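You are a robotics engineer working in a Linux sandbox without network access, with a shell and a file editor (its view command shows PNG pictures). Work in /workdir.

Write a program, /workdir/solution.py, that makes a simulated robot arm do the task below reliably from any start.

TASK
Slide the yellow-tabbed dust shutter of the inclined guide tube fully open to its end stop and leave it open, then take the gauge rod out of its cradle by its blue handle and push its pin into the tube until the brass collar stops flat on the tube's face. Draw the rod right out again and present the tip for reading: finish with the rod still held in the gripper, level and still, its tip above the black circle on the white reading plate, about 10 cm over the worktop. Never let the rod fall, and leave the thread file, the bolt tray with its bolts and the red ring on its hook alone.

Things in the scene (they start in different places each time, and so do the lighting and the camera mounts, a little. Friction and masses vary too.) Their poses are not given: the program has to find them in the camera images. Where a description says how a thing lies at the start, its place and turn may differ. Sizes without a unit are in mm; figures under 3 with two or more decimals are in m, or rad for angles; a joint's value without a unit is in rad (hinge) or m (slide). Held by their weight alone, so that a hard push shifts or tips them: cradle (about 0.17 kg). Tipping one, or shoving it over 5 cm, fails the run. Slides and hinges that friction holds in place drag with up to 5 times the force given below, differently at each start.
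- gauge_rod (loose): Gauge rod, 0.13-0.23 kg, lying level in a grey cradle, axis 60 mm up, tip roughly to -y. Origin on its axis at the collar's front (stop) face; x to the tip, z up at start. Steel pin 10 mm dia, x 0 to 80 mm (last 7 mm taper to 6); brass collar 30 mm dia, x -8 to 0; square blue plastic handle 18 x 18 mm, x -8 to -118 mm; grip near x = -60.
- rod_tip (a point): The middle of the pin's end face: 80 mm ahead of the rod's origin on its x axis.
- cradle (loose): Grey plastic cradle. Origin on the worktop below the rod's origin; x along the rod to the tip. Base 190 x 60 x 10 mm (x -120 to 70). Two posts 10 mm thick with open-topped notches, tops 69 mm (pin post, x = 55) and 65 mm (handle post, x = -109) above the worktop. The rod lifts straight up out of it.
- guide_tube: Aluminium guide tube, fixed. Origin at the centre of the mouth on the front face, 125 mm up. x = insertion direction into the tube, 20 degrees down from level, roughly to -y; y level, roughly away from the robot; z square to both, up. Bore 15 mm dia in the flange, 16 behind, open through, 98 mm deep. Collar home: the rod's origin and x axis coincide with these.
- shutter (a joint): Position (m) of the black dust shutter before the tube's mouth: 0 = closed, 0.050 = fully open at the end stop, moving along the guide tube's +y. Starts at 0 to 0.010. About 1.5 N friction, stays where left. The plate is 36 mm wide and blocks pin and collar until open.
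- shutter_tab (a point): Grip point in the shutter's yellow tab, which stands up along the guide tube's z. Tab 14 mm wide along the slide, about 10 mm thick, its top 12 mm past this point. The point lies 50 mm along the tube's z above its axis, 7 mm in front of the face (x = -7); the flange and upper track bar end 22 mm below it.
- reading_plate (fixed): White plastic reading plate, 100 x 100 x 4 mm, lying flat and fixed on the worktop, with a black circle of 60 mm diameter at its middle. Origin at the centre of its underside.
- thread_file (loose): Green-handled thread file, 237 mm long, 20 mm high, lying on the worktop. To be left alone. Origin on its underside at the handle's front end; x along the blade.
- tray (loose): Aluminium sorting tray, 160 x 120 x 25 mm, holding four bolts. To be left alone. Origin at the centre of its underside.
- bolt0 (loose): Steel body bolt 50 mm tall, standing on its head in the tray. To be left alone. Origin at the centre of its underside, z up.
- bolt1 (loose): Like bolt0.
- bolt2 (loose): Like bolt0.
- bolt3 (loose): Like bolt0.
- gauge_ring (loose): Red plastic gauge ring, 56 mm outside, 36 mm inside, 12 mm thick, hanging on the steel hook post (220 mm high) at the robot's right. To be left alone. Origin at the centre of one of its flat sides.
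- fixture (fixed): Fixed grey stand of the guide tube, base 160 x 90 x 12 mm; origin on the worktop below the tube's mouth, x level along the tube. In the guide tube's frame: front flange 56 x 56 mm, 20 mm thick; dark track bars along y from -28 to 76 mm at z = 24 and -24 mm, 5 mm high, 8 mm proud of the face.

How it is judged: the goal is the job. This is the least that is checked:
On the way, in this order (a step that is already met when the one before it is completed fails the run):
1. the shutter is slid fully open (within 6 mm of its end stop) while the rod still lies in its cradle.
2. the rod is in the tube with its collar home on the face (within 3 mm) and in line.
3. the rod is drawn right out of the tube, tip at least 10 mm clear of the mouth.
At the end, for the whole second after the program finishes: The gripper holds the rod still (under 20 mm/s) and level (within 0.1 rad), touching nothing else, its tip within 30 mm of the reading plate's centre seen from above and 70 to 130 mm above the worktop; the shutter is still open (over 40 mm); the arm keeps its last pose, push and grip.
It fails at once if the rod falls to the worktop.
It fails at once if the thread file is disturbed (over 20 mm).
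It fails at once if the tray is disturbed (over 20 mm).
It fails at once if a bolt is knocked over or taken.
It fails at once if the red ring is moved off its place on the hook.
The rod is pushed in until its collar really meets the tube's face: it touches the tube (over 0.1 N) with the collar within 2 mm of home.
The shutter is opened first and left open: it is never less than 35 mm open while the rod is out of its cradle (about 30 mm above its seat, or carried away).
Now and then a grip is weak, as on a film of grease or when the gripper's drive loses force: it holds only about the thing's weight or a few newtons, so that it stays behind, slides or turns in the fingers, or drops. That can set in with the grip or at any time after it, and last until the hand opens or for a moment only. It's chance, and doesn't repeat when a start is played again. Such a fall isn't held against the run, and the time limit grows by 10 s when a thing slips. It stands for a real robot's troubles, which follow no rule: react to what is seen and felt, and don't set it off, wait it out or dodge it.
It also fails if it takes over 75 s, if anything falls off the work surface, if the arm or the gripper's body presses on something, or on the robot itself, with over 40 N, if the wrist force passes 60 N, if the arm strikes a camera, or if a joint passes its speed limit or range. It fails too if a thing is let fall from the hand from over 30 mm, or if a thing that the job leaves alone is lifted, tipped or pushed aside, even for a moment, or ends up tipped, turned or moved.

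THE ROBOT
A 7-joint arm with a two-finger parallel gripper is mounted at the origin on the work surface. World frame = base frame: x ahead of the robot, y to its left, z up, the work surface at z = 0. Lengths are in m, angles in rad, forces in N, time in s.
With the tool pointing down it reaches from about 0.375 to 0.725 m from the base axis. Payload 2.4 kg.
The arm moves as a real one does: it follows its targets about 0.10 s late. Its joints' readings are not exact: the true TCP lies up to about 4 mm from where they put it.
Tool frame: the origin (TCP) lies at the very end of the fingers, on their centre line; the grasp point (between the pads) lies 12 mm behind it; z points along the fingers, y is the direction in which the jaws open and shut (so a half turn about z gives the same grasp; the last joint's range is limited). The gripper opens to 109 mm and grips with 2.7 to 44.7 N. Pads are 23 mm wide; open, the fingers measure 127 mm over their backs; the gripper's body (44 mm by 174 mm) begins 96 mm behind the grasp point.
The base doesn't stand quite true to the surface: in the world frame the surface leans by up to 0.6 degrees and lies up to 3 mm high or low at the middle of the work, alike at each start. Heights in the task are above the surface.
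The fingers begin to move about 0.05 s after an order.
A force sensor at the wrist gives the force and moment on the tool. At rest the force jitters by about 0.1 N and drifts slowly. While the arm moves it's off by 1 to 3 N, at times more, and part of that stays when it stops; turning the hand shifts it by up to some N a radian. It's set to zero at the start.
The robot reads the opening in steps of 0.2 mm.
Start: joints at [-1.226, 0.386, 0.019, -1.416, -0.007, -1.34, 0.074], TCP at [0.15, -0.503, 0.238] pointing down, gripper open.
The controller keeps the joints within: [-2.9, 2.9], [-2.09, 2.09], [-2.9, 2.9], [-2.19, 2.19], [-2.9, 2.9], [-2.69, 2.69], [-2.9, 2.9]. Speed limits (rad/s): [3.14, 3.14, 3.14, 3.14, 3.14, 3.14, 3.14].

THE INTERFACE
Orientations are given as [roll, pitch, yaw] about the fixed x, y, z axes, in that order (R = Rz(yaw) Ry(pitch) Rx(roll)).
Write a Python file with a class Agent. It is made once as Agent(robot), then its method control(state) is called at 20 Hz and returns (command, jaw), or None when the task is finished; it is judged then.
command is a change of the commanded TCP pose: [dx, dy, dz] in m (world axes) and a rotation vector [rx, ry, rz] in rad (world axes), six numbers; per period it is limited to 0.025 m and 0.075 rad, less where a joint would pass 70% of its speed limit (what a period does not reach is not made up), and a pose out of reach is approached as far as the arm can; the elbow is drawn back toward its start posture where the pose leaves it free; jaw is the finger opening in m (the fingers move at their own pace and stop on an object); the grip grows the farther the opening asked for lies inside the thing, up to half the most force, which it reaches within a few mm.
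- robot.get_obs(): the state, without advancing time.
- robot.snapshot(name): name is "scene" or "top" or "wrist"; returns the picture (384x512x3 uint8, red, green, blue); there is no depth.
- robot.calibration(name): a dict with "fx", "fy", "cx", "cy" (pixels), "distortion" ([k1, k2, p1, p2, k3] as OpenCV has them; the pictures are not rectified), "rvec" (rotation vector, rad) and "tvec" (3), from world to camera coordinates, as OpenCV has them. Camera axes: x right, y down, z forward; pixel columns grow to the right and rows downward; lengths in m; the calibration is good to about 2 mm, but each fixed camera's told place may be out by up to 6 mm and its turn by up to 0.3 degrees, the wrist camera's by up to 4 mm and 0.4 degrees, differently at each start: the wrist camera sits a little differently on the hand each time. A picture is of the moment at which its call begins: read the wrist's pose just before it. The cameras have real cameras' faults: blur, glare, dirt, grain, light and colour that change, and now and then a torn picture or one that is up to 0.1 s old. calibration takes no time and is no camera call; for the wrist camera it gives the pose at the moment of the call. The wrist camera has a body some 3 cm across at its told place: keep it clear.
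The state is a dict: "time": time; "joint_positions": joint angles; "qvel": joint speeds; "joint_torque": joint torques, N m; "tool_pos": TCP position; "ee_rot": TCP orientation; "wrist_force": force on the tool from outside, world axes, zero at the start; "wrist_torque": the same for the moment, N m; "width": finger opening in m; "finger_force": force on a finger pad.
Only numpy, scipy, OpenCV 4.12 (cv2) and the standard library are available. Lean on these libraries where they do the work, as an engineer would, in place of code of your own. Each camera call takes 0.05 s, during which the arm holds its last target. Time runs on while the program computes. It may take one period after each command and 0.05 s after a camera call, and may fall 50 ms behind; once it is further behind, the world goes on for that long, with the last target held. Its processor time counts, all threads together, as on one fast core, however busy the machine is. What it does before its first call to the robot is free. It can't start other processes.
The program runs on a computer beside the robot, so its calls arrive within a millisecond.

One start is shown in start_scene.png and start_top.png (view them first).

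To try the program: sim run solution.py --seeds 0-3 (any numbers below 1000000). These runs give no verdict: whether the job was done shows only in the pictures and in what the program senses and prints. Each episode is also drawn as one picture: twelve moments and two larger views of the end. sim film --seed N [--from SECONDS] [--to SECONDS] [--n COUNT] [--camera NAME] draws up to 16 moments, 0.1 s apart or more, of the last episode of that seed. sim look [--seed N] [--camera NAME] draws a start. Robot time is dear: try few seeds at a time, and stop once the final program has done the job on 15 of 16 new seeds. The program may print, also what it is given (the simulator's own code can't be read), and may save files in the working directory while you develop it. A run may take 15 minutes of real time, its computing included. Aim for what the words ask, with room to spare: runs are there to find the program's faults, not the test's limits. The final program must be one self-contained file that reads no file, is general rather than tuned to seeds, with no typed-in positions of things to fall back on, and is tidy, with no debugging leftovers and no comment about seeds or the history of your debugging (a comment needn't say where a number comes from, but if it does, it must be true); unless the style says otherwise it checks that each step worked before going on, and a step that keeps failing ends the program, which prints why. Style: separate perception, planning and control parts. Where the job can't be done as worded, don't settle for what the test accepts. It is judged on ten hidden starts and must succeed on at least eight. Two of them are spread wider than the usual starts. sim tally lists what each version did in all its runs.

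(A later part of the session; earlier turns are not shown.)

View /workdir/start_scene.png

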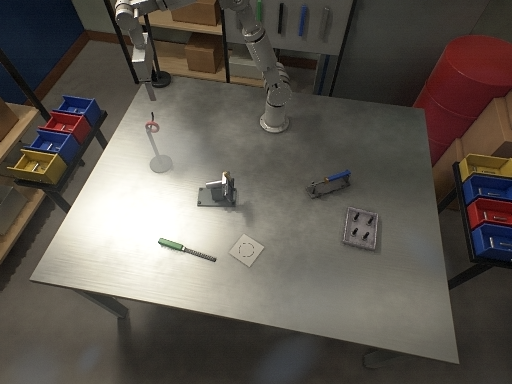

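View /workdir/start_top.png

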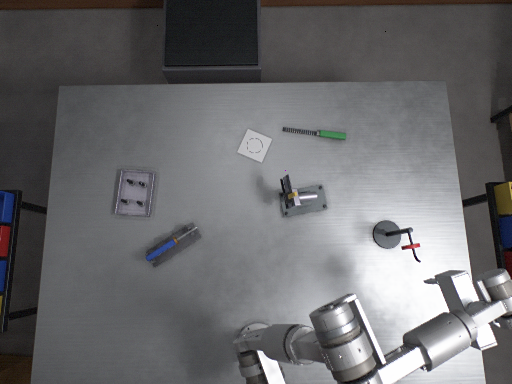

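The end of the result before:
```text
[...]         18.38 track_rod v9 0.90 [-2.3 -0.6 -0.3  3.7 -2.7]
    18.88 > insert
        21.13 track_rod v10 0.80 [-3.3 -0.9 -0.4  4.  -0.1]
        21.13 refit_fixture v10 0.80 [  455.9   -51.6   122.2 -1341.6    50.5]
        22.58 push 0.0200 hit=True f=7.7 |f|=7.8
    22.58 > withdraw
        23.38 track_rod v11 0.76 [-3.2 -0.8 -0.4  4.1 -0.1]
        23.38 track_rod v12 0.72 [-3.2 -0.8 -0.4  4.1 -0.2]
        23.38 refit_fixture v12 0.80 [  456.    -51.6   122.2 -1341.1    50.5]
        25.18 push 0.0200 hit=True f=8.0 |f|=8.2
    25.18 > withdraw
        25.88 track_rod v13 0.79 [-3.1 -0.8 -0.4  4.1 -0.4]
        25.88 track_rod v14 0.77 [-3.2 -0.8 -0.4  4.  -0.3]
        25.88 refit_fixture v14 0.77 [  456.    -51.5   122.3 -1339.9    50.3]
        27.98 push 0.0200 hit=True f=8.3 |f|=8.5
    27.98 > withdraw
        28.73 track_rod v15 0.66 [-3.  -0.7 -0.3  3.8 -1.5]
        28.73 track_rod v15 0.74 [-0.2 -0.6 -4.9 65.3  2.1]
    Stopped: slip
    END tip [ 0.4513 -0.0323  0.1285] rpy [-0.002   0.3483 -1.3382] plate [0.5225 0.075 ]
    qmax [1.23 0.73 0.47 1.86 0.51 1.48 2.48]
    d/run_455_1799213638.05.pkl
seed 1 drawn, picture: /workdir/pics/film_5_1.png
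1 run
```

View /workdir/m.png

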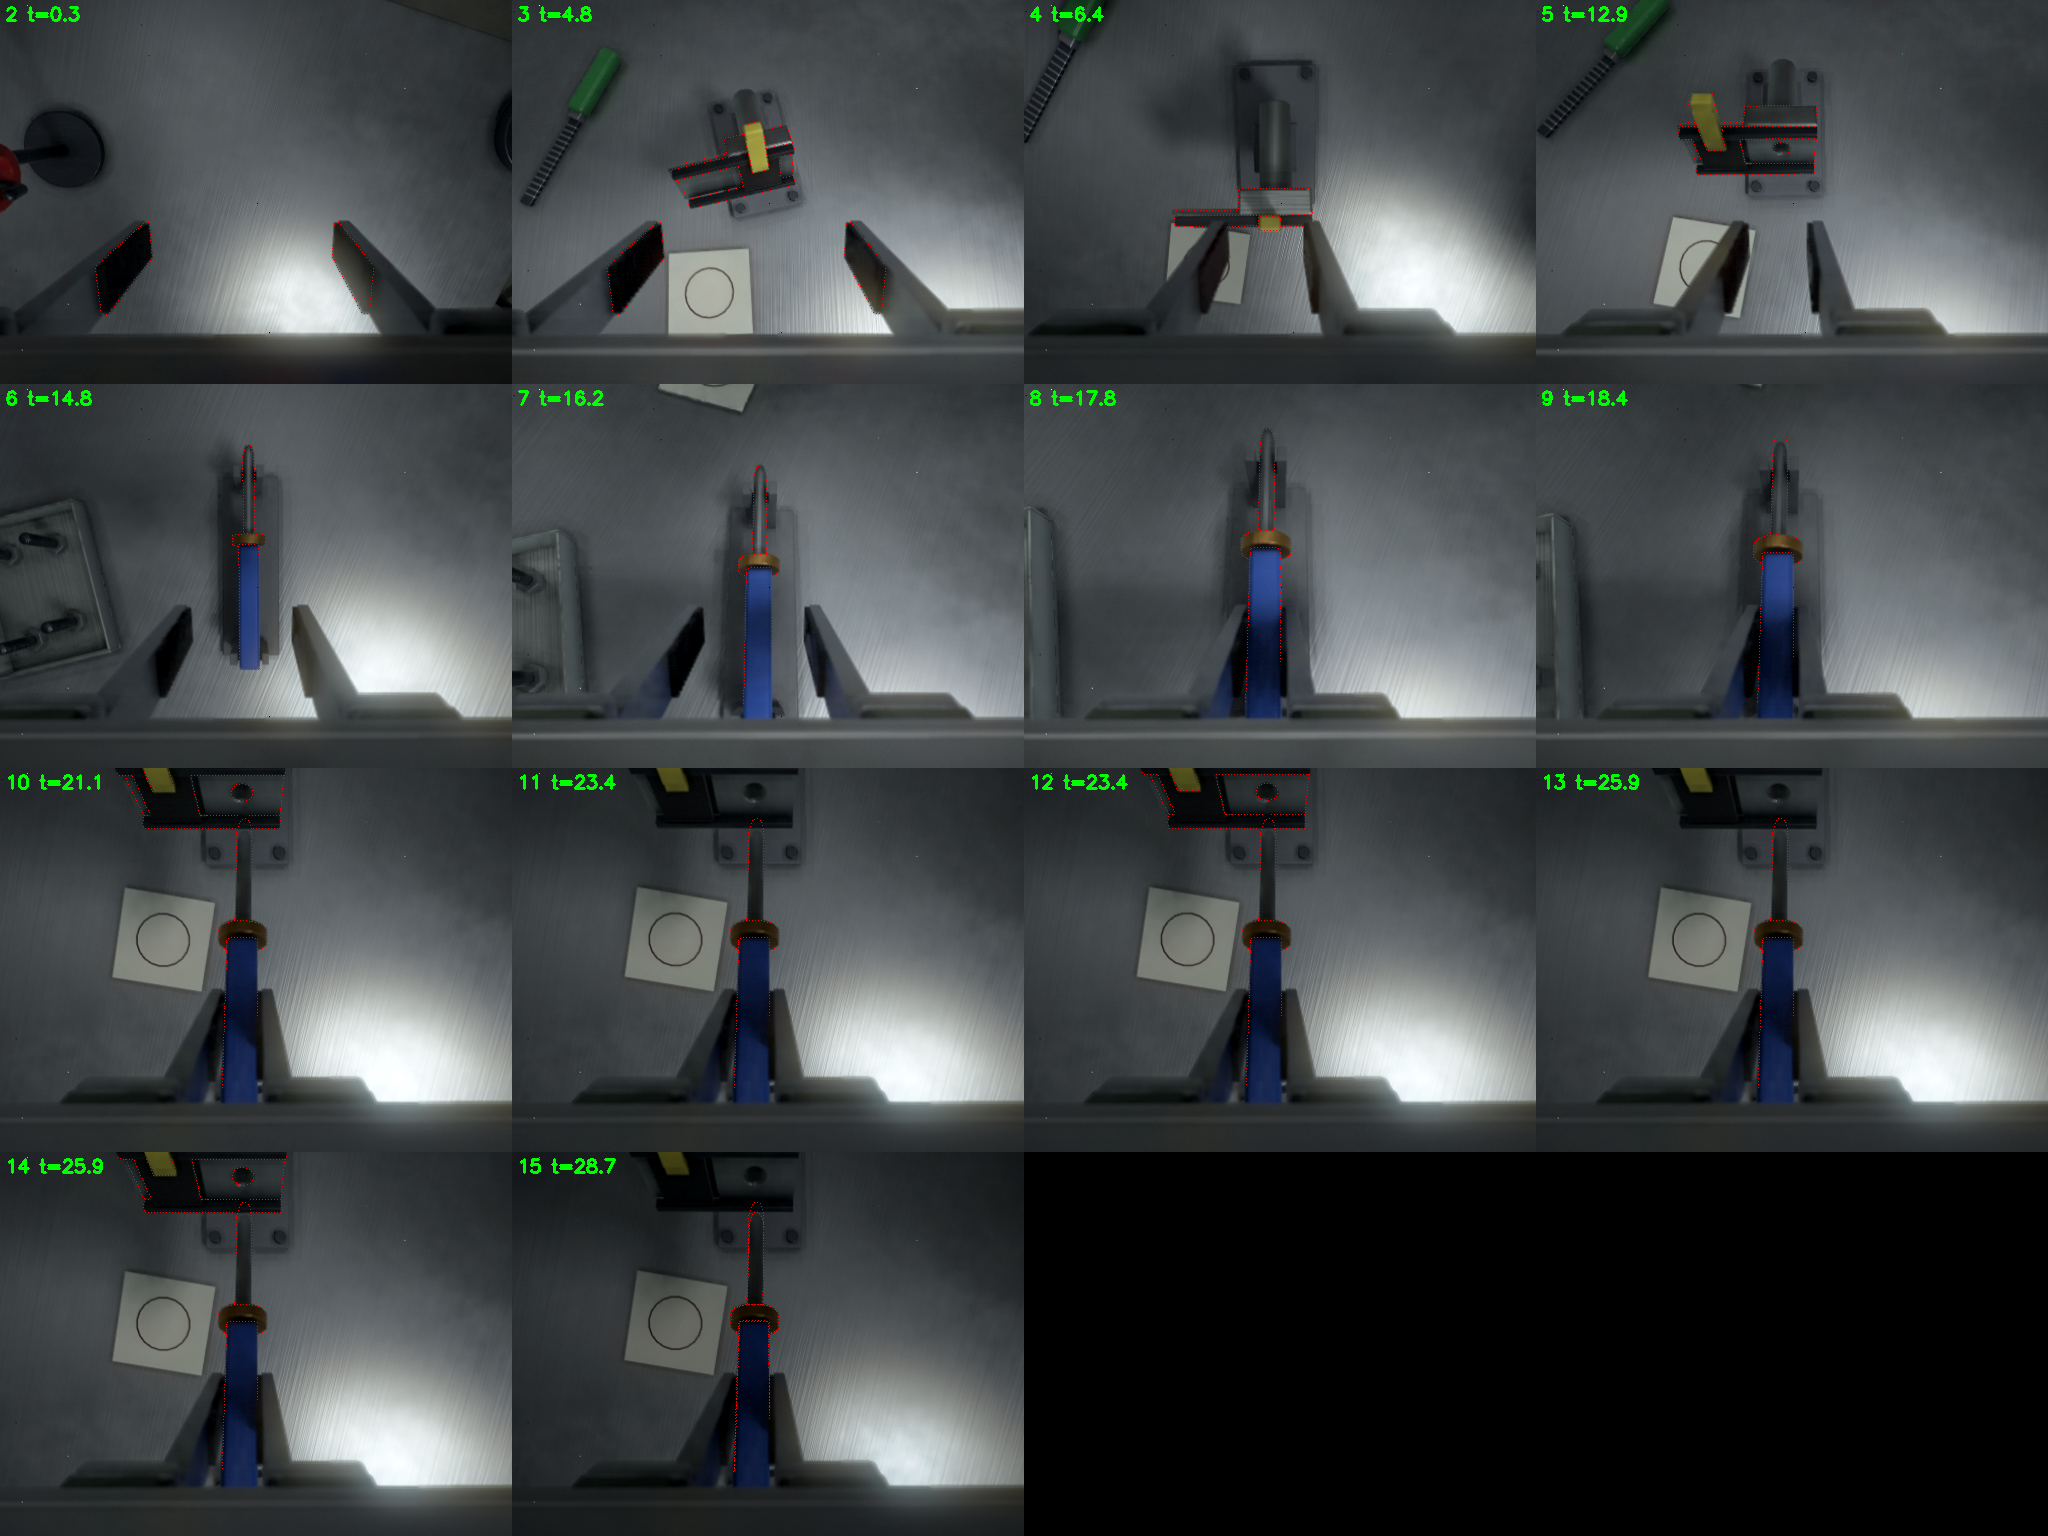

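```bash
cd /workdir; cat > tr.py <<'E'
import sys,pickle,glob,os,numpy as np
from solution import *
np.set_printoptions(precision=2,suppress=True,linewidth=200)
fn=sys.argv[1] if sys.argv[1]!='-' else max(glob.glob('d/run_*'),key=os.path.getmtime)
L=pickle.load(open(fn,'rb')); a,b=float(sys.argv[2]),float(sys.argv[3]); k=int(sys.argv[4])
F=L['fixture']; tube=pose(F[:3],pitch=TUBE_SLOPE,yaw=F[3]); Rt=tube[:3,:3]
for st,g,j in [s for s in L['st'] if a<=s[0]['time']<=b][::k]:
    T=pose(st['tool_pos'],*st['ee_rot']); d=difference(g,T)
    print(f"{st['time']:.2f}",'p',(inv(tube)@T)[:3,3]*1e3,'e',Rt.T@d[:3]*1e3,Rt.T@d[3:]*1e3,'F',Rt.T@st['wrist_force'],'M(tool,cNm)',T[:3,:3].T@st['wrist_torque']*100,f"w {st['width']*1e3:.1f} ff {st['finger_force']:.1f}")
E
python3 tr.py - 6.4 10.6 2; echo; python3 tr.py - 16.8 23.4 2; python3 sheet.py - 8 9 10 15
```

View /workdir/m.png

```text
6.43 p [-17.69   2.62  75.58] e [-1.12  0.55 -0.14] [ 1.32 -7.14 -5.76] F [-0.31  0.18  0.13] M(tool,cNm) [0.44 0.45 0.17] w 45.0 ff 0.0
6.58 p [-18.37   2.9   75.34] e [-1.79  0.83 -0.38] [ 0.95 -6.97 -4.43] F [-0.01 -0.12  0.09] M(tool,cNm) [ 0.28 -1.04 -0.3 ] w 45.0 ff 0.0
6.68 p [-18.61   3.    75.24] e [-2.46  0.96  0.69] [ 0.74 -6.98 -3.9 ] F [ 0.11 -0.17 -0.05] M(tool,cNm) [ 0.85 -0.14  0.36] w 45.0 ff 0.0
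6.78 p [-18.69   2.78  74.78] e [-4.61  0.89  5.97] [-0.36 -6.75 -3.92] F [-0.1  -0.3  -0.01] M(tool,cNm) [ 0.23 -0.45 -0.58] w 45.0 ff 0.0
6.88 p [-17.28   4.09  71.9 ] e [-6.65  2.44 12.64] [ 2.67 -7.74 -2.67] F [-0.15  0.22  0.32] M(tool,cNm) [ 0.26 -0.82 -0.11] w 45.0 ff 0.0
6.98 p [-14.39   4.15  63.64] e [-7.21  2.75 13.94] [ 3.3  -7.78 -2.22] F [ 0.13 -0.42  0.09] M(tool,cNm) [-0.19 -0.03  0.05] w 45.0 ff 0.0
7.08 p [-11.03   3.07  53.63] e [-5.92  1.8   9.68] [ 1.12 -7.09 -3.06] F [-0.29 -0.18  0.24] M(tool,cNm) [0.48 0.05 0.58] w 45.0 ff 0.0
7.18 p [-8.41  2.46 46.02] e [-3.72  1.23  3.24] [ 0.12 -6.76 -3.47] F [ 0.02 -0.63 -0.89] M(tool,cNm) [ 0.68 -0.59  0.27] w 45.0 ff 0.0
7.28 p [-7.25  2.29 42.85] e [-2.56  1.06  0.07] [ 0.08 -6.82 -3.52] F [ 0.5  -0.02 -0.15] M(tool,cNm) [ 0.61 -0.97  0.53] w 45.0 ff 0.0
7.38 p [-7.    2.4  42.38] e [-2.32  1.17 -0.41] [ 0.7  -7.08 -3.31] F [-0.08 -0.15  0.17] M(tool,cNm) [ 0.69 -0.31  0.93] w 36.0 ff 0.0
7.48 p [-6.98  2.35 42.24] e [-2.29  1.12 -0.54] [ 0.89 -7.13 -3.23] F [-0.09 -0.13  0.14] M(tool,cNm) [ 0.38 -0.04  0.7 ] w 22.5 ff 0.0
7.58 p [-6.99  2.1  42.07] e [-2.3   0.86 -0.72] [ 0.46 -6.99 -3.41] F [ 0.03 -0.28  0.2 ] M(tool,cNm) [0.69 0.11 0.29] w 18.5 ff 0.0
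7.68 p [-6.99  1.85 41.87] e [-2.3   0.61 -0.91] [-0.02 -6.84 -3.59] F [ 0.23 -0.13  0.36] M(tool,cNm) [ 0.49 -0.27 -0.27] w 18.1 ff 0.0
7.78 p [-6.98  1.59 41.65] e [-2.31 -3.1  -1.14] [-0.62 -6.71 -3.84] F [ 0.28 -0.28  0.31] M(tool,cNm) [ 0.61  0.22 -0.09] w 18.1 ff 0.0
7.88 p [-7.16  2.51 41.46] e [-2.5  -5.64 -1.33] [-3.76 -5.91 -4.46] F [ 0.03 -0.08 -0.17] M(tool,cNm) [ 0.45 -0.29  0.34] w 18.1 ff 0.0
7.98 p [-6.97  3.71 41.49] e [-2.32 -7.92 -1.3 ] [ -6.72  -5.1  -10.62] F [-2.59 -5.92  3.13] M(tool,cNm) [-114.07  -29.07    1.77] w 18.1 ff 2.7
8.08 p [-7.    7.47 41.52] e [-2.36 -7.62 -1.28] [-5.93 -5.21 -9.66] F [-1.98 -5.43  2.68] M(tool,cNm) [-108.47  -13.15    1.65] w 18.1 ff 2.7
8.18 p [-6.93 10.79 41.55] e [-2.31 -7.76 -1.26] [ -5.93  -5.03 -10.29] F [-2.33 -5.32  2.35] M(tool,cNm) [-111.62  -27.44    2.39] w 18.1 ff 2.7
8.28 p [-6.9  14.31 41.56] e [-2.29 -7.7  -1.25] [ -5.9   -5.14 -10.12] F [-2.72 -5.84  2.59] M(tool,cNm) [-111.3   -25.26    1.92] w 18.1 ff 2.7
8.38 p [-6.88 17.8  41.59] e [-2.28 -7.67 -1.23] [ -5.89  -5.2  -10.03] F [-2.4  -5.64  3.02] M(tool,cNm) [-111.39  -23.7     3.19] w 18.1 ff 2.7
8.48 p [-6.85 21.28 41.61] e [-2.27 -7.66 -1.21] [ -5.86  -5.25 -10.02] F [-2.27 -5.23  2.13] M(tool,cNm) [-111.12  -23.12    2.4 ] w 18.1 ff 2.7
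8.58 p [-6.82 24.75 41.62] e [-2.25 -7.65 -1.21] [ -5.86  -5.26 -10.01] F [-2.47 -5.38  2.28] M(tool,cNm) [-110.12  -22.4     2.14] w 18.1 ff 2.7
8.68 p [-6.8  28.23 41.65] e [-2.25 -7.63 -1.19] [ -5.79  -5.27 -10.01] F [-2.12 -5.42  2.29] M(tool,cNm) [-110.72  -22.13    2.22] w 18.1 ff 2.7
8.78 p [-6.77 31.7  41.67] e [-2.23 -7.62 -1.17] [ -5.73  -5.26 -10.07] F [-2.01 -5.3   2.46] M(tool,cNm) [-111.11  -20.91    2.19] w 18.1 ff 2.7
8.88 p [-6.74 35.18 41.69] e [-2.21 -7.61 -1.15] [ -5.64  -5.23 -10.13] F [-1.81 -5.72  2.74] M(tool,cNm) [-110.92  -19.24    2.12] w 18.1 ff 2.7
8.98 p [-6.72 38.65 41.71] e [-2.2  -6.37 -1.14] [ -5.56  -5.18 -10.19] F [-1.96 -5.62  2.68] M(tool,cNm) [-110.67  -18.72    1.61] w 18.1 ff 2.7
9.08 p [-6.71 41.73 41.73] e [-2.2  -4.3  -1.12] [-5.28 -5.31 -9.75] F [-1.59 -5.22  2.92] M(tool,cNm) [-109.11  -13.14    2.34] w 18.1 ff 2.7
9.18 p [-6.68 43.07 41.74] e [-2.17 -3.95 -1.11] [-5.52 -5.4  -9.82] F [-2.   -5.24  2.93] M(tool,cNm) [-109.2   -17.48    1.89] w 18.1 ff 2.7
9.28 p [-6.67 44.14 41.74] e [-2.16 -3.88 -1.11] [-5.74 -5.66 -9.5 ] F [-2.13 -5.18  2.65] M(tool,cNm) [-109.82  -17.63    2.6 ] w 18.1 ff 2.7
9.38 p [-6.67 45.18 41.75] e [-2.17 -3.84 -1.1 ] [-5.91 -5.88 -9.17] F [-1.93 -5.84  2.72] M(tool,cNm) [-109.1   -16.17    2.58] w 18.1 ff 2.7
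9.48 p [-6.66 46.18 41.76] e [-2.16 -3.84 -1.09] [-5.87 -5.86 -9.22] F [-2.1  -5.36  2.61] M(tool,cNm) [-109.29  -16.6     1.82] w 18.1 ff 2.7
9.58 p [-6.66 47.18 41.76] e [-2.16 -3.84 -1.09] [-5.87 -5.86 -9.23] F [-2.23 -5.47  2.84] M(tool,cNm) [-108.92  -16.41    2.35] w 18.1 ff 2.7
9.68 p [-6.65 48.18 41.76] e [-2.15 -3.84 -1.09] [-5.87 -5.86 -9.24] F [-1.86 -5.32  2.74] M(tool,cNm) [-109.34  -16.51    2.5 ] w 18.1 ff 2.7
9.78 p [-6.64 49.18 41.77] e [-2.15 -3.84 -1.08] [-5.87 -5.88 -9.23] F [-1.81 -5.34  2.95] M(tool,cNm) [-109.69  -15.96    2.6 ] w 18.1 ff 2.7
9.88 p [-6.63 50.19 41.78] e [-2.14 -3.83 -1.08] [-5.85 -5.9  -9.22] F [-1.86 -5.41  2.82] M(tool,cNm) [-109.52  -16.84    2.11] w 18.1 ff 2.7
9.98 p [-6.6  50.59 41.76] e [-2.11 -4.43 -1.09] [ -6.99  -5.65 -10.18] F [-2.77 -6.47  3.22] M(tool,cNm) [-132.88  -25.23    3.52] w 18.1 ff 3.2
10.08 p [-6.53 50.63 41.76] e [-2.05 -5.39 -1.1 ] [ -8.48  -5.14 -11.93] F [-3.52 -7.61  4.16] M(tool,cNm) [-160.79  -37.51    3.88] w 18.1 ff 3.9
10.18 p [-6.49 50.68 41.74] e [-2.01 -5.42 -1.12] [ -9.96  -4.66 -13.65] F [-4.76 -9.04  4.82] M(tool,cNm) [-187.5   -50.49    5.02] w 18.1 ff 4.6
10.28 p [-6.47 50.69 41.74] e [-1.98 -3.83 -1.12] [-10.74  -4.45 -14.61] F [-4.67 -9.42  4.78] M(tool,cNm) [-197.75  -55.28    5.05] w 18.1 ff 4.8
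10.38 p [-6.48 50.68 41.74] e [-2.   -3.84 -1.12] [-10.44  -4.28 -14.72] F [-4.43 -8.98  4.42] M(tool,cNm) [-188.16  -52.44    5.57] w 18.1 ff 4.6
10.48 p [-6.65 54.94 41.56] e [-2.16  0.42 -1.3 ] [-1.53 -6.15 -6.73] F [0.27 0.44 0.28] M(tool,cNm) [ 0.9  -1.47 -0.37] w 27.1 ff 0.0
10.58 p [-7.01 56.5  41.48] e [-2.52  1.98 -1.37] [ 1.44 -6.85 -3.29] F [ 0.04  0.05 -0.42] M(tool,cNm) [ 0.02 -1.9   0.28] w 34.0 ff 0.0

16.83 p [-344.62   -9.07 -207.98] e [-2.79  0.76  0.23] [ 2.34 -6.82 -2.72] F [-1.38  0.29 -0.58] M(tool,cNm) [ -1.22 -33.65  -0.13] w 40.0 ff 0.0
16.93 p [-344.23   -8.51 -208.62] e [-2.41  1.31 -0.41] [ 3.75 -7.03 -1.81] F [-1.64  0.36  0.43] M(tool,cNm) [ -0.14 -31.05  -0.04] w 40.0 ff 0.0
17.03 p [-344.1    -8.52 -208.57] e [-0.48  0.27 -0.08] [ 0.85 -1.47 -0.39] F [-1.5   0.25  0.56] M(tool,cNm) [  0.75 -31.32   0.59] w 40.0 ff 0.0
17.13 p [-344.01   -8.65 -208.85] e [-2.19  1.17 -0.64] [ 3.22 -5.9  -1.14] F [-2.2   0.25  0.69] M(tool,cNm) [  2.52 -30.82  -0.08] w 40.0 ff 0.0
17.23 p [-341.95  -10.36 -209.98] e [-0.13 -0.54 -1.77] [-1.86 -4.41 -0.68] F [-1.24  0.03  0.2 ] M(tool,cNm) [ -1.59 -30.68  -0.66] w 40.0 ff 0.0
17.33 p [-341.03  -10.34 -209.59] e [ 0.79 -0.51 -1.39] [-2.21 -2.75 -1.02] F [-1.23 -0.08 -0.02] M(tool,cNm) [ -0.1  -30.57  -0.18] w 40.0 ff 0.0
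17.43 p [-341.02  -10.18 -209.15] e [ 0.81 -0.36 -0.94] [-1.7  -1.63 -1.22] F [-1.65  0.13  0.39] M(tool,cNm) [ -0.08 -30.82  -0.08] w 40.0 ff 0.0
17.53 p [-341.14  -10.25 -208.85] e [ 0.69 -0.43 -0.64] [-1.51 -1.06 -1.13] F [-1.55  0.38  0.33] M(tool,cNm) [  0.16 -31.09  -0.07] w 40.0 ff 0.0
17.63 p [-341.19  -10.36 -208.64] e [ 0.64 -0.54 -0.43] [-1.47 -0.84 -1.01] F [-1.63  0.21  0.33] M(tool,cNm) [  0.06 -30.74  -0.32] w 31.0 ff 0.0
17.73 p [-341.26  -10.38 -208.57] e [ 0.56 -0.56 -0.36] [-1.84 -0.54 -0.31] F [-2.33  0.56  0.06] M(tool,cNm) [  0.24 -35.79  -0.28] w 17.9 ff 22.4
17.83 p [-341.26  -10.63 -208.52] e [ 0.76 -0.81 -0.85] [-2.42 -0.41 -0.19] F [-1.41  0.31 -0.65] M(tool,cNm) [  3.44 -39.35  -2.38] w 17.9 ff 22.3
17.98 p [-341.45  -10.76 -208.38] e [ 2.71 -0.94 -6.59] [-1.91  0.05 -0.8 ] F [-0.95  0.18 -1.12] M(tool,cNm) [ -0.96 -44.46  -0.48] w 17.9 ff 22.3
18.08 p [-342.71  -10.75 -205.08] e [ 2.54 -0.93 -6.27] [-2.19 -0.42 -0.9 ] F [-0.91  0.55 -0.98] M(tool,cNm) [ -1.16 -43.86   0.62] w 17.9 ff 22.3
18.18 p [-344.69  -10.1  -200.42] e [ 0.55 -0.28 -1.61] [ 1.78  0.75 -2.38] F [-1.45  0.29 -0.13] M(tool,cNm) [  0.19 -42.6    0.89] w 17.9 ff 22.3
18.28 p [-345.21  -10.11 -199.25] e [ 0.04 -0.29 -0.44] [ 0.91  0.83 -1.66] F [-1.17  0.27 -0.46] M(tool,cNm) [  0.71 -43.26  -0.4 ] w 17.9 ff 22.4
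18.38 p [-345.27  -10.19 -199.05] e [ 0.14 -0.37 -0.67] [ 0.02  0.65 -1.1 ] F [-1.26  0.17 -0.79] M(tool,cNm) [ -0.37 -43.88  -0.84] w 17.9 ff 22.3
18.53 p [-345.38  -10.2  -198.73] e [ 2.74 -0.38 -7.81] [-0.3   0.47 -0.95] F [-1.12  0.08 -0.67] M(tool,cNm) [  0.6  -44.69   0.52] w 17.9 ff 22.4
18.63 p [-346.65  -10.64 -194.83] e [  6.85  -0.81 -18.69] [-4.72 -0.61  1.03] F [-0.79  0.17 -2.48] M(tool,cNm) [ -0.39 -58.34  -1.02] w 17.9 ff 22.3
18.73 p [-351.09  -10.36 -182.99] e [  6.79  -0.54 -18.9 ] [-3.12 -0.52  0.59] F [-0.4  -0.5  -0.49] M(tool,cNm) [  0.01 -51.8   -0.56] w 17.9 ff 22.3
18.83 p [-356.26   -9.71 -169.36] e [ 2.67  0.12 -8.14] [-0.73  0.77  0.85] F [-1.94 -0.11 -0.09] M(tool,cNm) [  0.51 -46.2    0.41] w 17.9 ff 22.4
18.93 p [-358.85   -9.63 -162.5 ] e [ 0.82  0.19 -3.32] [0.19 1.64 0.6 ] F [-1.17  0.25 -0.1 ] M(tool,cNm) [  0.68 -47.75   0.24] w 17.9 ff 22.4
19.03 p [-359.36  -10.32 -160.53] e [  4.09  -0.5  -11.76] [-1.53  0.6  -0.24] F [-0.91 -0.17 -1.43] M(tool,cNm) [ -0.21 -54.23  -0.17] w 17.9 ff 22.4
19.13 p [-361.56  -10.66 -153.81] e [  8.55  -0.84 -23.33] [-2.72 -0.75 -0.71] F [ 0.21 -0.27 -2.11] M(tool,cNm) [  0.   -56.29  -0.21] w 17.9 ff 22.4
19.23 p [-367.02  -10.4  -138.86] e [ 10.42  -0.57 -28.52] [-2.29 -0.8  -0.52] F [-0.    1.   -1.29] M(tool,cNm) [  0.23 -53.84  -0.44] w 17.9 ff 22.3
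19.33 p [-374.18  -10.04 -119.49] e [  8.67  -0.22 -24.01] [-1.17 -0.17 -0.24] F [-0.76 -0.22 -0.46] M(tool,cNm) [ -0.29 -49.75   0.61] w 17.9 ff 22.4
19.43 p [-380.55   -9.76 -102.18] e [  4.4    0.06 -12.46] [0.05 0.74 0.05] F [-1.27  0.33 -0.22] M(tool,cNm) [ -0.89 -46.73  -0.05] w 17.9 ff 22.4
19.53 p [-384.13   -9.75  -92.36] e [ 0.78  0.07 -2.98] [0.51 1.11 0.11] F [-0.77  0.24 -0.2 ] M(tool,cNm) [  0.57 -46.86   0.13] w 17.9 ff 22.4
19.63 p [-384.91  -10.13  -90.04] e [-3.24 -0.44 -1.73] [-1.09 -3.9   2.22] F [-1.15  0.01 -1.  ] M(tool,cNm) [  0.7  -50.6   -0.78] w 17.9 ff 22.4
19.73 p [-384.84  -10.03  -89.4 ] e [-13.51  -0.72  -4.48] [ -2.19 -15.54  11.07] F [-1.47  0.48 -1.03] M(tool,cNm) [  6.62 -53.42   0.03] w 17.9 ff 22.4
19.83 p [-380.48  -11.51  -88.75] e [-28.03  -2.92 -10.05] [ -6.34 -30.06  24.27] F [-2.46  0.17 -2.15] M(tool,cNm) [ -3.11 -73.45   0.3 ] w 17.9 ff 22.3
19.93 p [-364.06  -10.1   -82.89] e [-38.43  -2.53 -13.  ] [ -7.58 -49.62  32.7 ] F [-1.26 -0.25 -1.61] M(tool,cNm) [  1.13 -54.24  -0.23] w 17.9 ff 22.3
20.03 p [-340.67   -8.76  -74.95] e [-47.65  -2.43 -15.79] [ -9.27 -63.57  39.75] F [-1.83 -0.81 -1.63] M(tool,cNm) [  0.05 -52.28  -0.15] w 17.9 ff 22.3
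20.13 p [-310.44   -7.1   -64.6 ] e [-52.68  -2.11 -17.03] [ -9.8  -71.93  43.11] F [-2.32 -1.02 -0.66] M(tool,cNm) [  0.13 -45.97   0.18] w 17.9 ff 22.3
20.23 p [-275.98   -5.43  -52.88] e [-52.58  -1.74 -16.61] [ -9.57 -73.23  42.3 ] F [-2.77  1.3  -1.07] M(tool,cNm) [  0.4  -38.63   0.61] w 17.9 ff 22.3
20.33 p [-240.51   -3.94  -40.97] e [-47.17  -1.39 -14.59] [ -8.45 -67.    36.87] F [ 0.4  -0.1  -0.69] M(tool,cNm) [ -0.31 -33.27   0.32] w 17.9 ff 22.3
20.43 p [-205.9    -2.6   -29.16] e [-35.6   -0.92 -10.36] [ -4.06 -56.23  23.26] F [ 0.74  1.43 -1.79] M(tool,cNm) [ 0.59 -8.53  0.55] w 17.9 ff 22.3
20.53 p [-179.81   -2.01  -20.69] e [-24.07  -0.89  -6.68] [ -1.95 -39.02  13.78] F [-0.1   0.47 -0.42] M(tool,cNm) [  0.52 -16.95   0.4 ] w 17.9 ff 22.3
20.63 p [-161.1    -1.59  -14.54] e [-11.82  -0.72  -2.65] [  0.19 -22.12   4.3 ] F [ 1.44 -0.51 -0.78] M(tool,cNm) [  1.41 -13.26   0.56] w 17.9 ff 22.4
20.73 p [-150.85   -1.35  -11.25] e [-2.63 -0.51  0.29] [ 2.42 -8.66 -3.71] F [ 0.82  0.07 -0.75] M(tool,cNm) [  1.14 -15.1    0.69] w 17.9 ff 22.3
20.83 p [-147.42   -1.25  -10.46] e [ 0.8  -0.42  1.08] [ 2.24 -2.54 -4.92] F [ 0.76 -0.15 -0.82] M(tool,cNm) [  0.5  -16.55   0.71] w 17.9 ff 22.3
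20.93 p [-147.85   -1.15  -11.11] e [ 0.36 -0.32  0.43] [ 0.84 -0.18 -2.64] F [ 0.36  0.02 -1.23] M(tool,cNm) [  0.91 -20.46   0.67] w 17.9 ff 22.3
21.03 p [-148.52   -1.21  -11.69] e [-0.3  -0.38 -0.15] [-0.22  1.17 -1.28] F [ 0.01 -0.03 -1.32] M(tool,cNm) [  0.79 -20.1   -0.15] w 17.9 ff 22.3
21.13 p [-148.65   -1.2   -11.85] e [-1.11 -0.4  -0.31] [-0.76  1.18 -0.38] F [-0.    0.01 -1.15] M(tool,cNm) [  0.49 -19.77  -0.66] w 17.9 ff 22.4
21.28 p [-148.31   -1.09  -11.9 ] e [-8.06 -0.6  -0.41] [-0.44  0.89 -0.51] F [ 0.09  0.16 -1.18] M(tool,cNm) [ -0.53 -20.39  -0.17] w 17.9 ff 22.4
21.38 p [-146.39   -0.61  -12.51] e [-9.84 -0.28 -1.05] [-1.99  2.42  6.31] F [-1.23 -0.09 -2.53] M(tool,cNm) [  1.55 -47.58  -0.05] w 17.9 ff 22.4
21.48 p [-138.62   -0.63  -10.78] e [-2.06 -0.3   0.68] [0.91 1.47 0.95] F [ 0.24 -0.01 -1.99] M(tool,cNm) [ -0.91 -22.56   0.5 ] w 17.9 ff 22.4
21.58 p [-136.07   -0.67  -10.41] e [ 0.49 -0.33  1.06] [ 2.93  1.05 -3.33] F [-0.02  0.17 -1.99] M(tool,cNm) [  4.93 -28.22   0.01] w 17.9 ff 22.4
21.68 p [-136.24   -0.56  -10.74] e [ 0.31 -0.23  0.73] [ 1.51  1.28 -1.19] F [-0.02  0.03 -0.81] M(tool,cNm) [ -1.38 -19.14   0.74] w 17.9 ff 22.3
21.78 p [-136.4    -0.52  -11.06] e [ 0.16 -0.19  0.4 ] [ 0.68  1.06 -0.38] F [ 0.07  0.07 -1.31] M(tool,cNm) [  1.25 -20.54   0.12] w 17.9 ff 22.4
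21.88 p [-136.5    -0.52  -11.37] e [-1.95 -0.18  0.1 ] [ 0.06  0.89 -0.03] F [-0.12  0.04 -1.16] M(tool,cNm) [  1.77 -21.68   0.49] w 17.9 ff 22.4
21.98 p [-135.96   -0.55  -11.71] e [-3.41 -0.21 -0.24] [-0.54  0.71  0.82] F [ 0.01 -0.19 -1.1 ] M(tool,cNm) [  0.98 -21.62   0.39] w 17.9 ff 22.3
22.08 p [-134.65   -0.55  -12.03] e [-4.09 -0.21 -0.57] [-1.4   0.6   2.25] F [-0.07  0.21 -1.27] M(tool,cNm) [  0.67 -20.83   0.32] w 17.9 ff 22.3
22.18 p [-132.66   -0.56  -12.08] e [-4.1  -0.21 -0.62] [-1.59  0.53  2.36] F [-0.26  0.09 -1.31] M(tool,cNm) [  0.15 -21.72   0.47] w 17.9 ff 22.4
22.28 p [-130.16   -0.59  -11.91] e [-3.61 -0.24 -0.45] [-1.3   0.42  1.37] F [ 0.04  0.17 -0.88] M(tool,cNm) [  0.68 -20.11   0.61] w 17.9 ff 22.4
22.38 p [-127.7    -0.63  -11.76] e [-3.15 -0.27 -0.29] [-0.96  0.42  0.35] F [ 0.24 -0.17 -1.02] M(tool,cNm) [  0.81 -20.22  -0.09] w 17.9 ff 22.4
22.48 p [-126.75   -0.41  -12.09] e [-4.2  -0.05 -0.62] [-0.64  1.67  1.09] F [-1.51 -0.22 -0.75] M(tool,cNm) [ -3.04 -37.83   0.47] w 17.9 ff 22.3
22.58 p [-126.52   -0.02  -12.73] e [-4.65  0.34 -1.26] [0.51 4.77 1.07] F [-7.58 -0.31  0.52] M(tool,cNm) [ -16.07 -127.87    7.18] w 17.9 ff 22.4
22.68 p [-126.46    0.2   -13.18] e [ 0.76  0.55 -1.71] [0.52 6.22 1.86] F [-8.76 -0.78  0.79] M(tool,cNm) [ -22.77 -149.54    9.04] w 17.9 ff 22.4
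22.78 p [-126.62   -0.18  -13.11] e [11.22  0.15 -1.64] [-2.68  2.86  4.11] F [-2.3   0.62 -1.48] M(tool,cNm) [  9.87 -76.95   0.51] w 17.9 ff 22.4
22.88 p [-129.02   -2.92  -12.61] e [17.47 -2.61 -1.14] [-5.18 -2.07 -8.46] F [ 0.41 -0.31 -1.88] M(tool,cNm) [ -4.33 -24.02  -0.44] w 17.9 ff 22.3
22.98 p [-139.18   -1.91  -12.4 ] e [ 9.38 -1.6  -0.93] [-3.36 -1.91 -6.02] F [0.09 1.29 0.04] M(tool,cNm) [  8.72 -17.06  -0.01] w 17.9 ff 22.4
23.08 p [-147.41   -0.97  -12.91] e [ 1.14 -0.66 -1.44] [-5.07 -0.23  3.74] F [-0.24  0.67 -1.29] M(tool,cNm) [  5.56 -17.82  -0.47] w 17.9 ff 22.3
23.18 p [-148.33   -1.09  -12.37] e [ 0.23 -0.78 -0.9 ] [-1.94 -0.23 -1.25] F [ 0.26  0.02 -1.12] M(tool,cNm) [ -0.23 -19.95   0.77] w 17.9 ff 22.3
23.28 p [-148.79   -0.93  -12.19] e [-0.23 -0.62 -0.72] [-1.78 -0.06 -0.1 ] F [-0.2  -0.18 -1.11] M(tool,cNm) [  1.18 -19.99   0.36] w 17.9 ff 22.3
23.38 p [-149.11   -0.79  -12.11] e [-1.26 -0.48 -0.64] [-1.61  0.19  0.67] F [ 0.    0.08 -1.01] M(tool,cNm) [  0.63 -20.73  -0.28] w 17.9 ff 22.3
```

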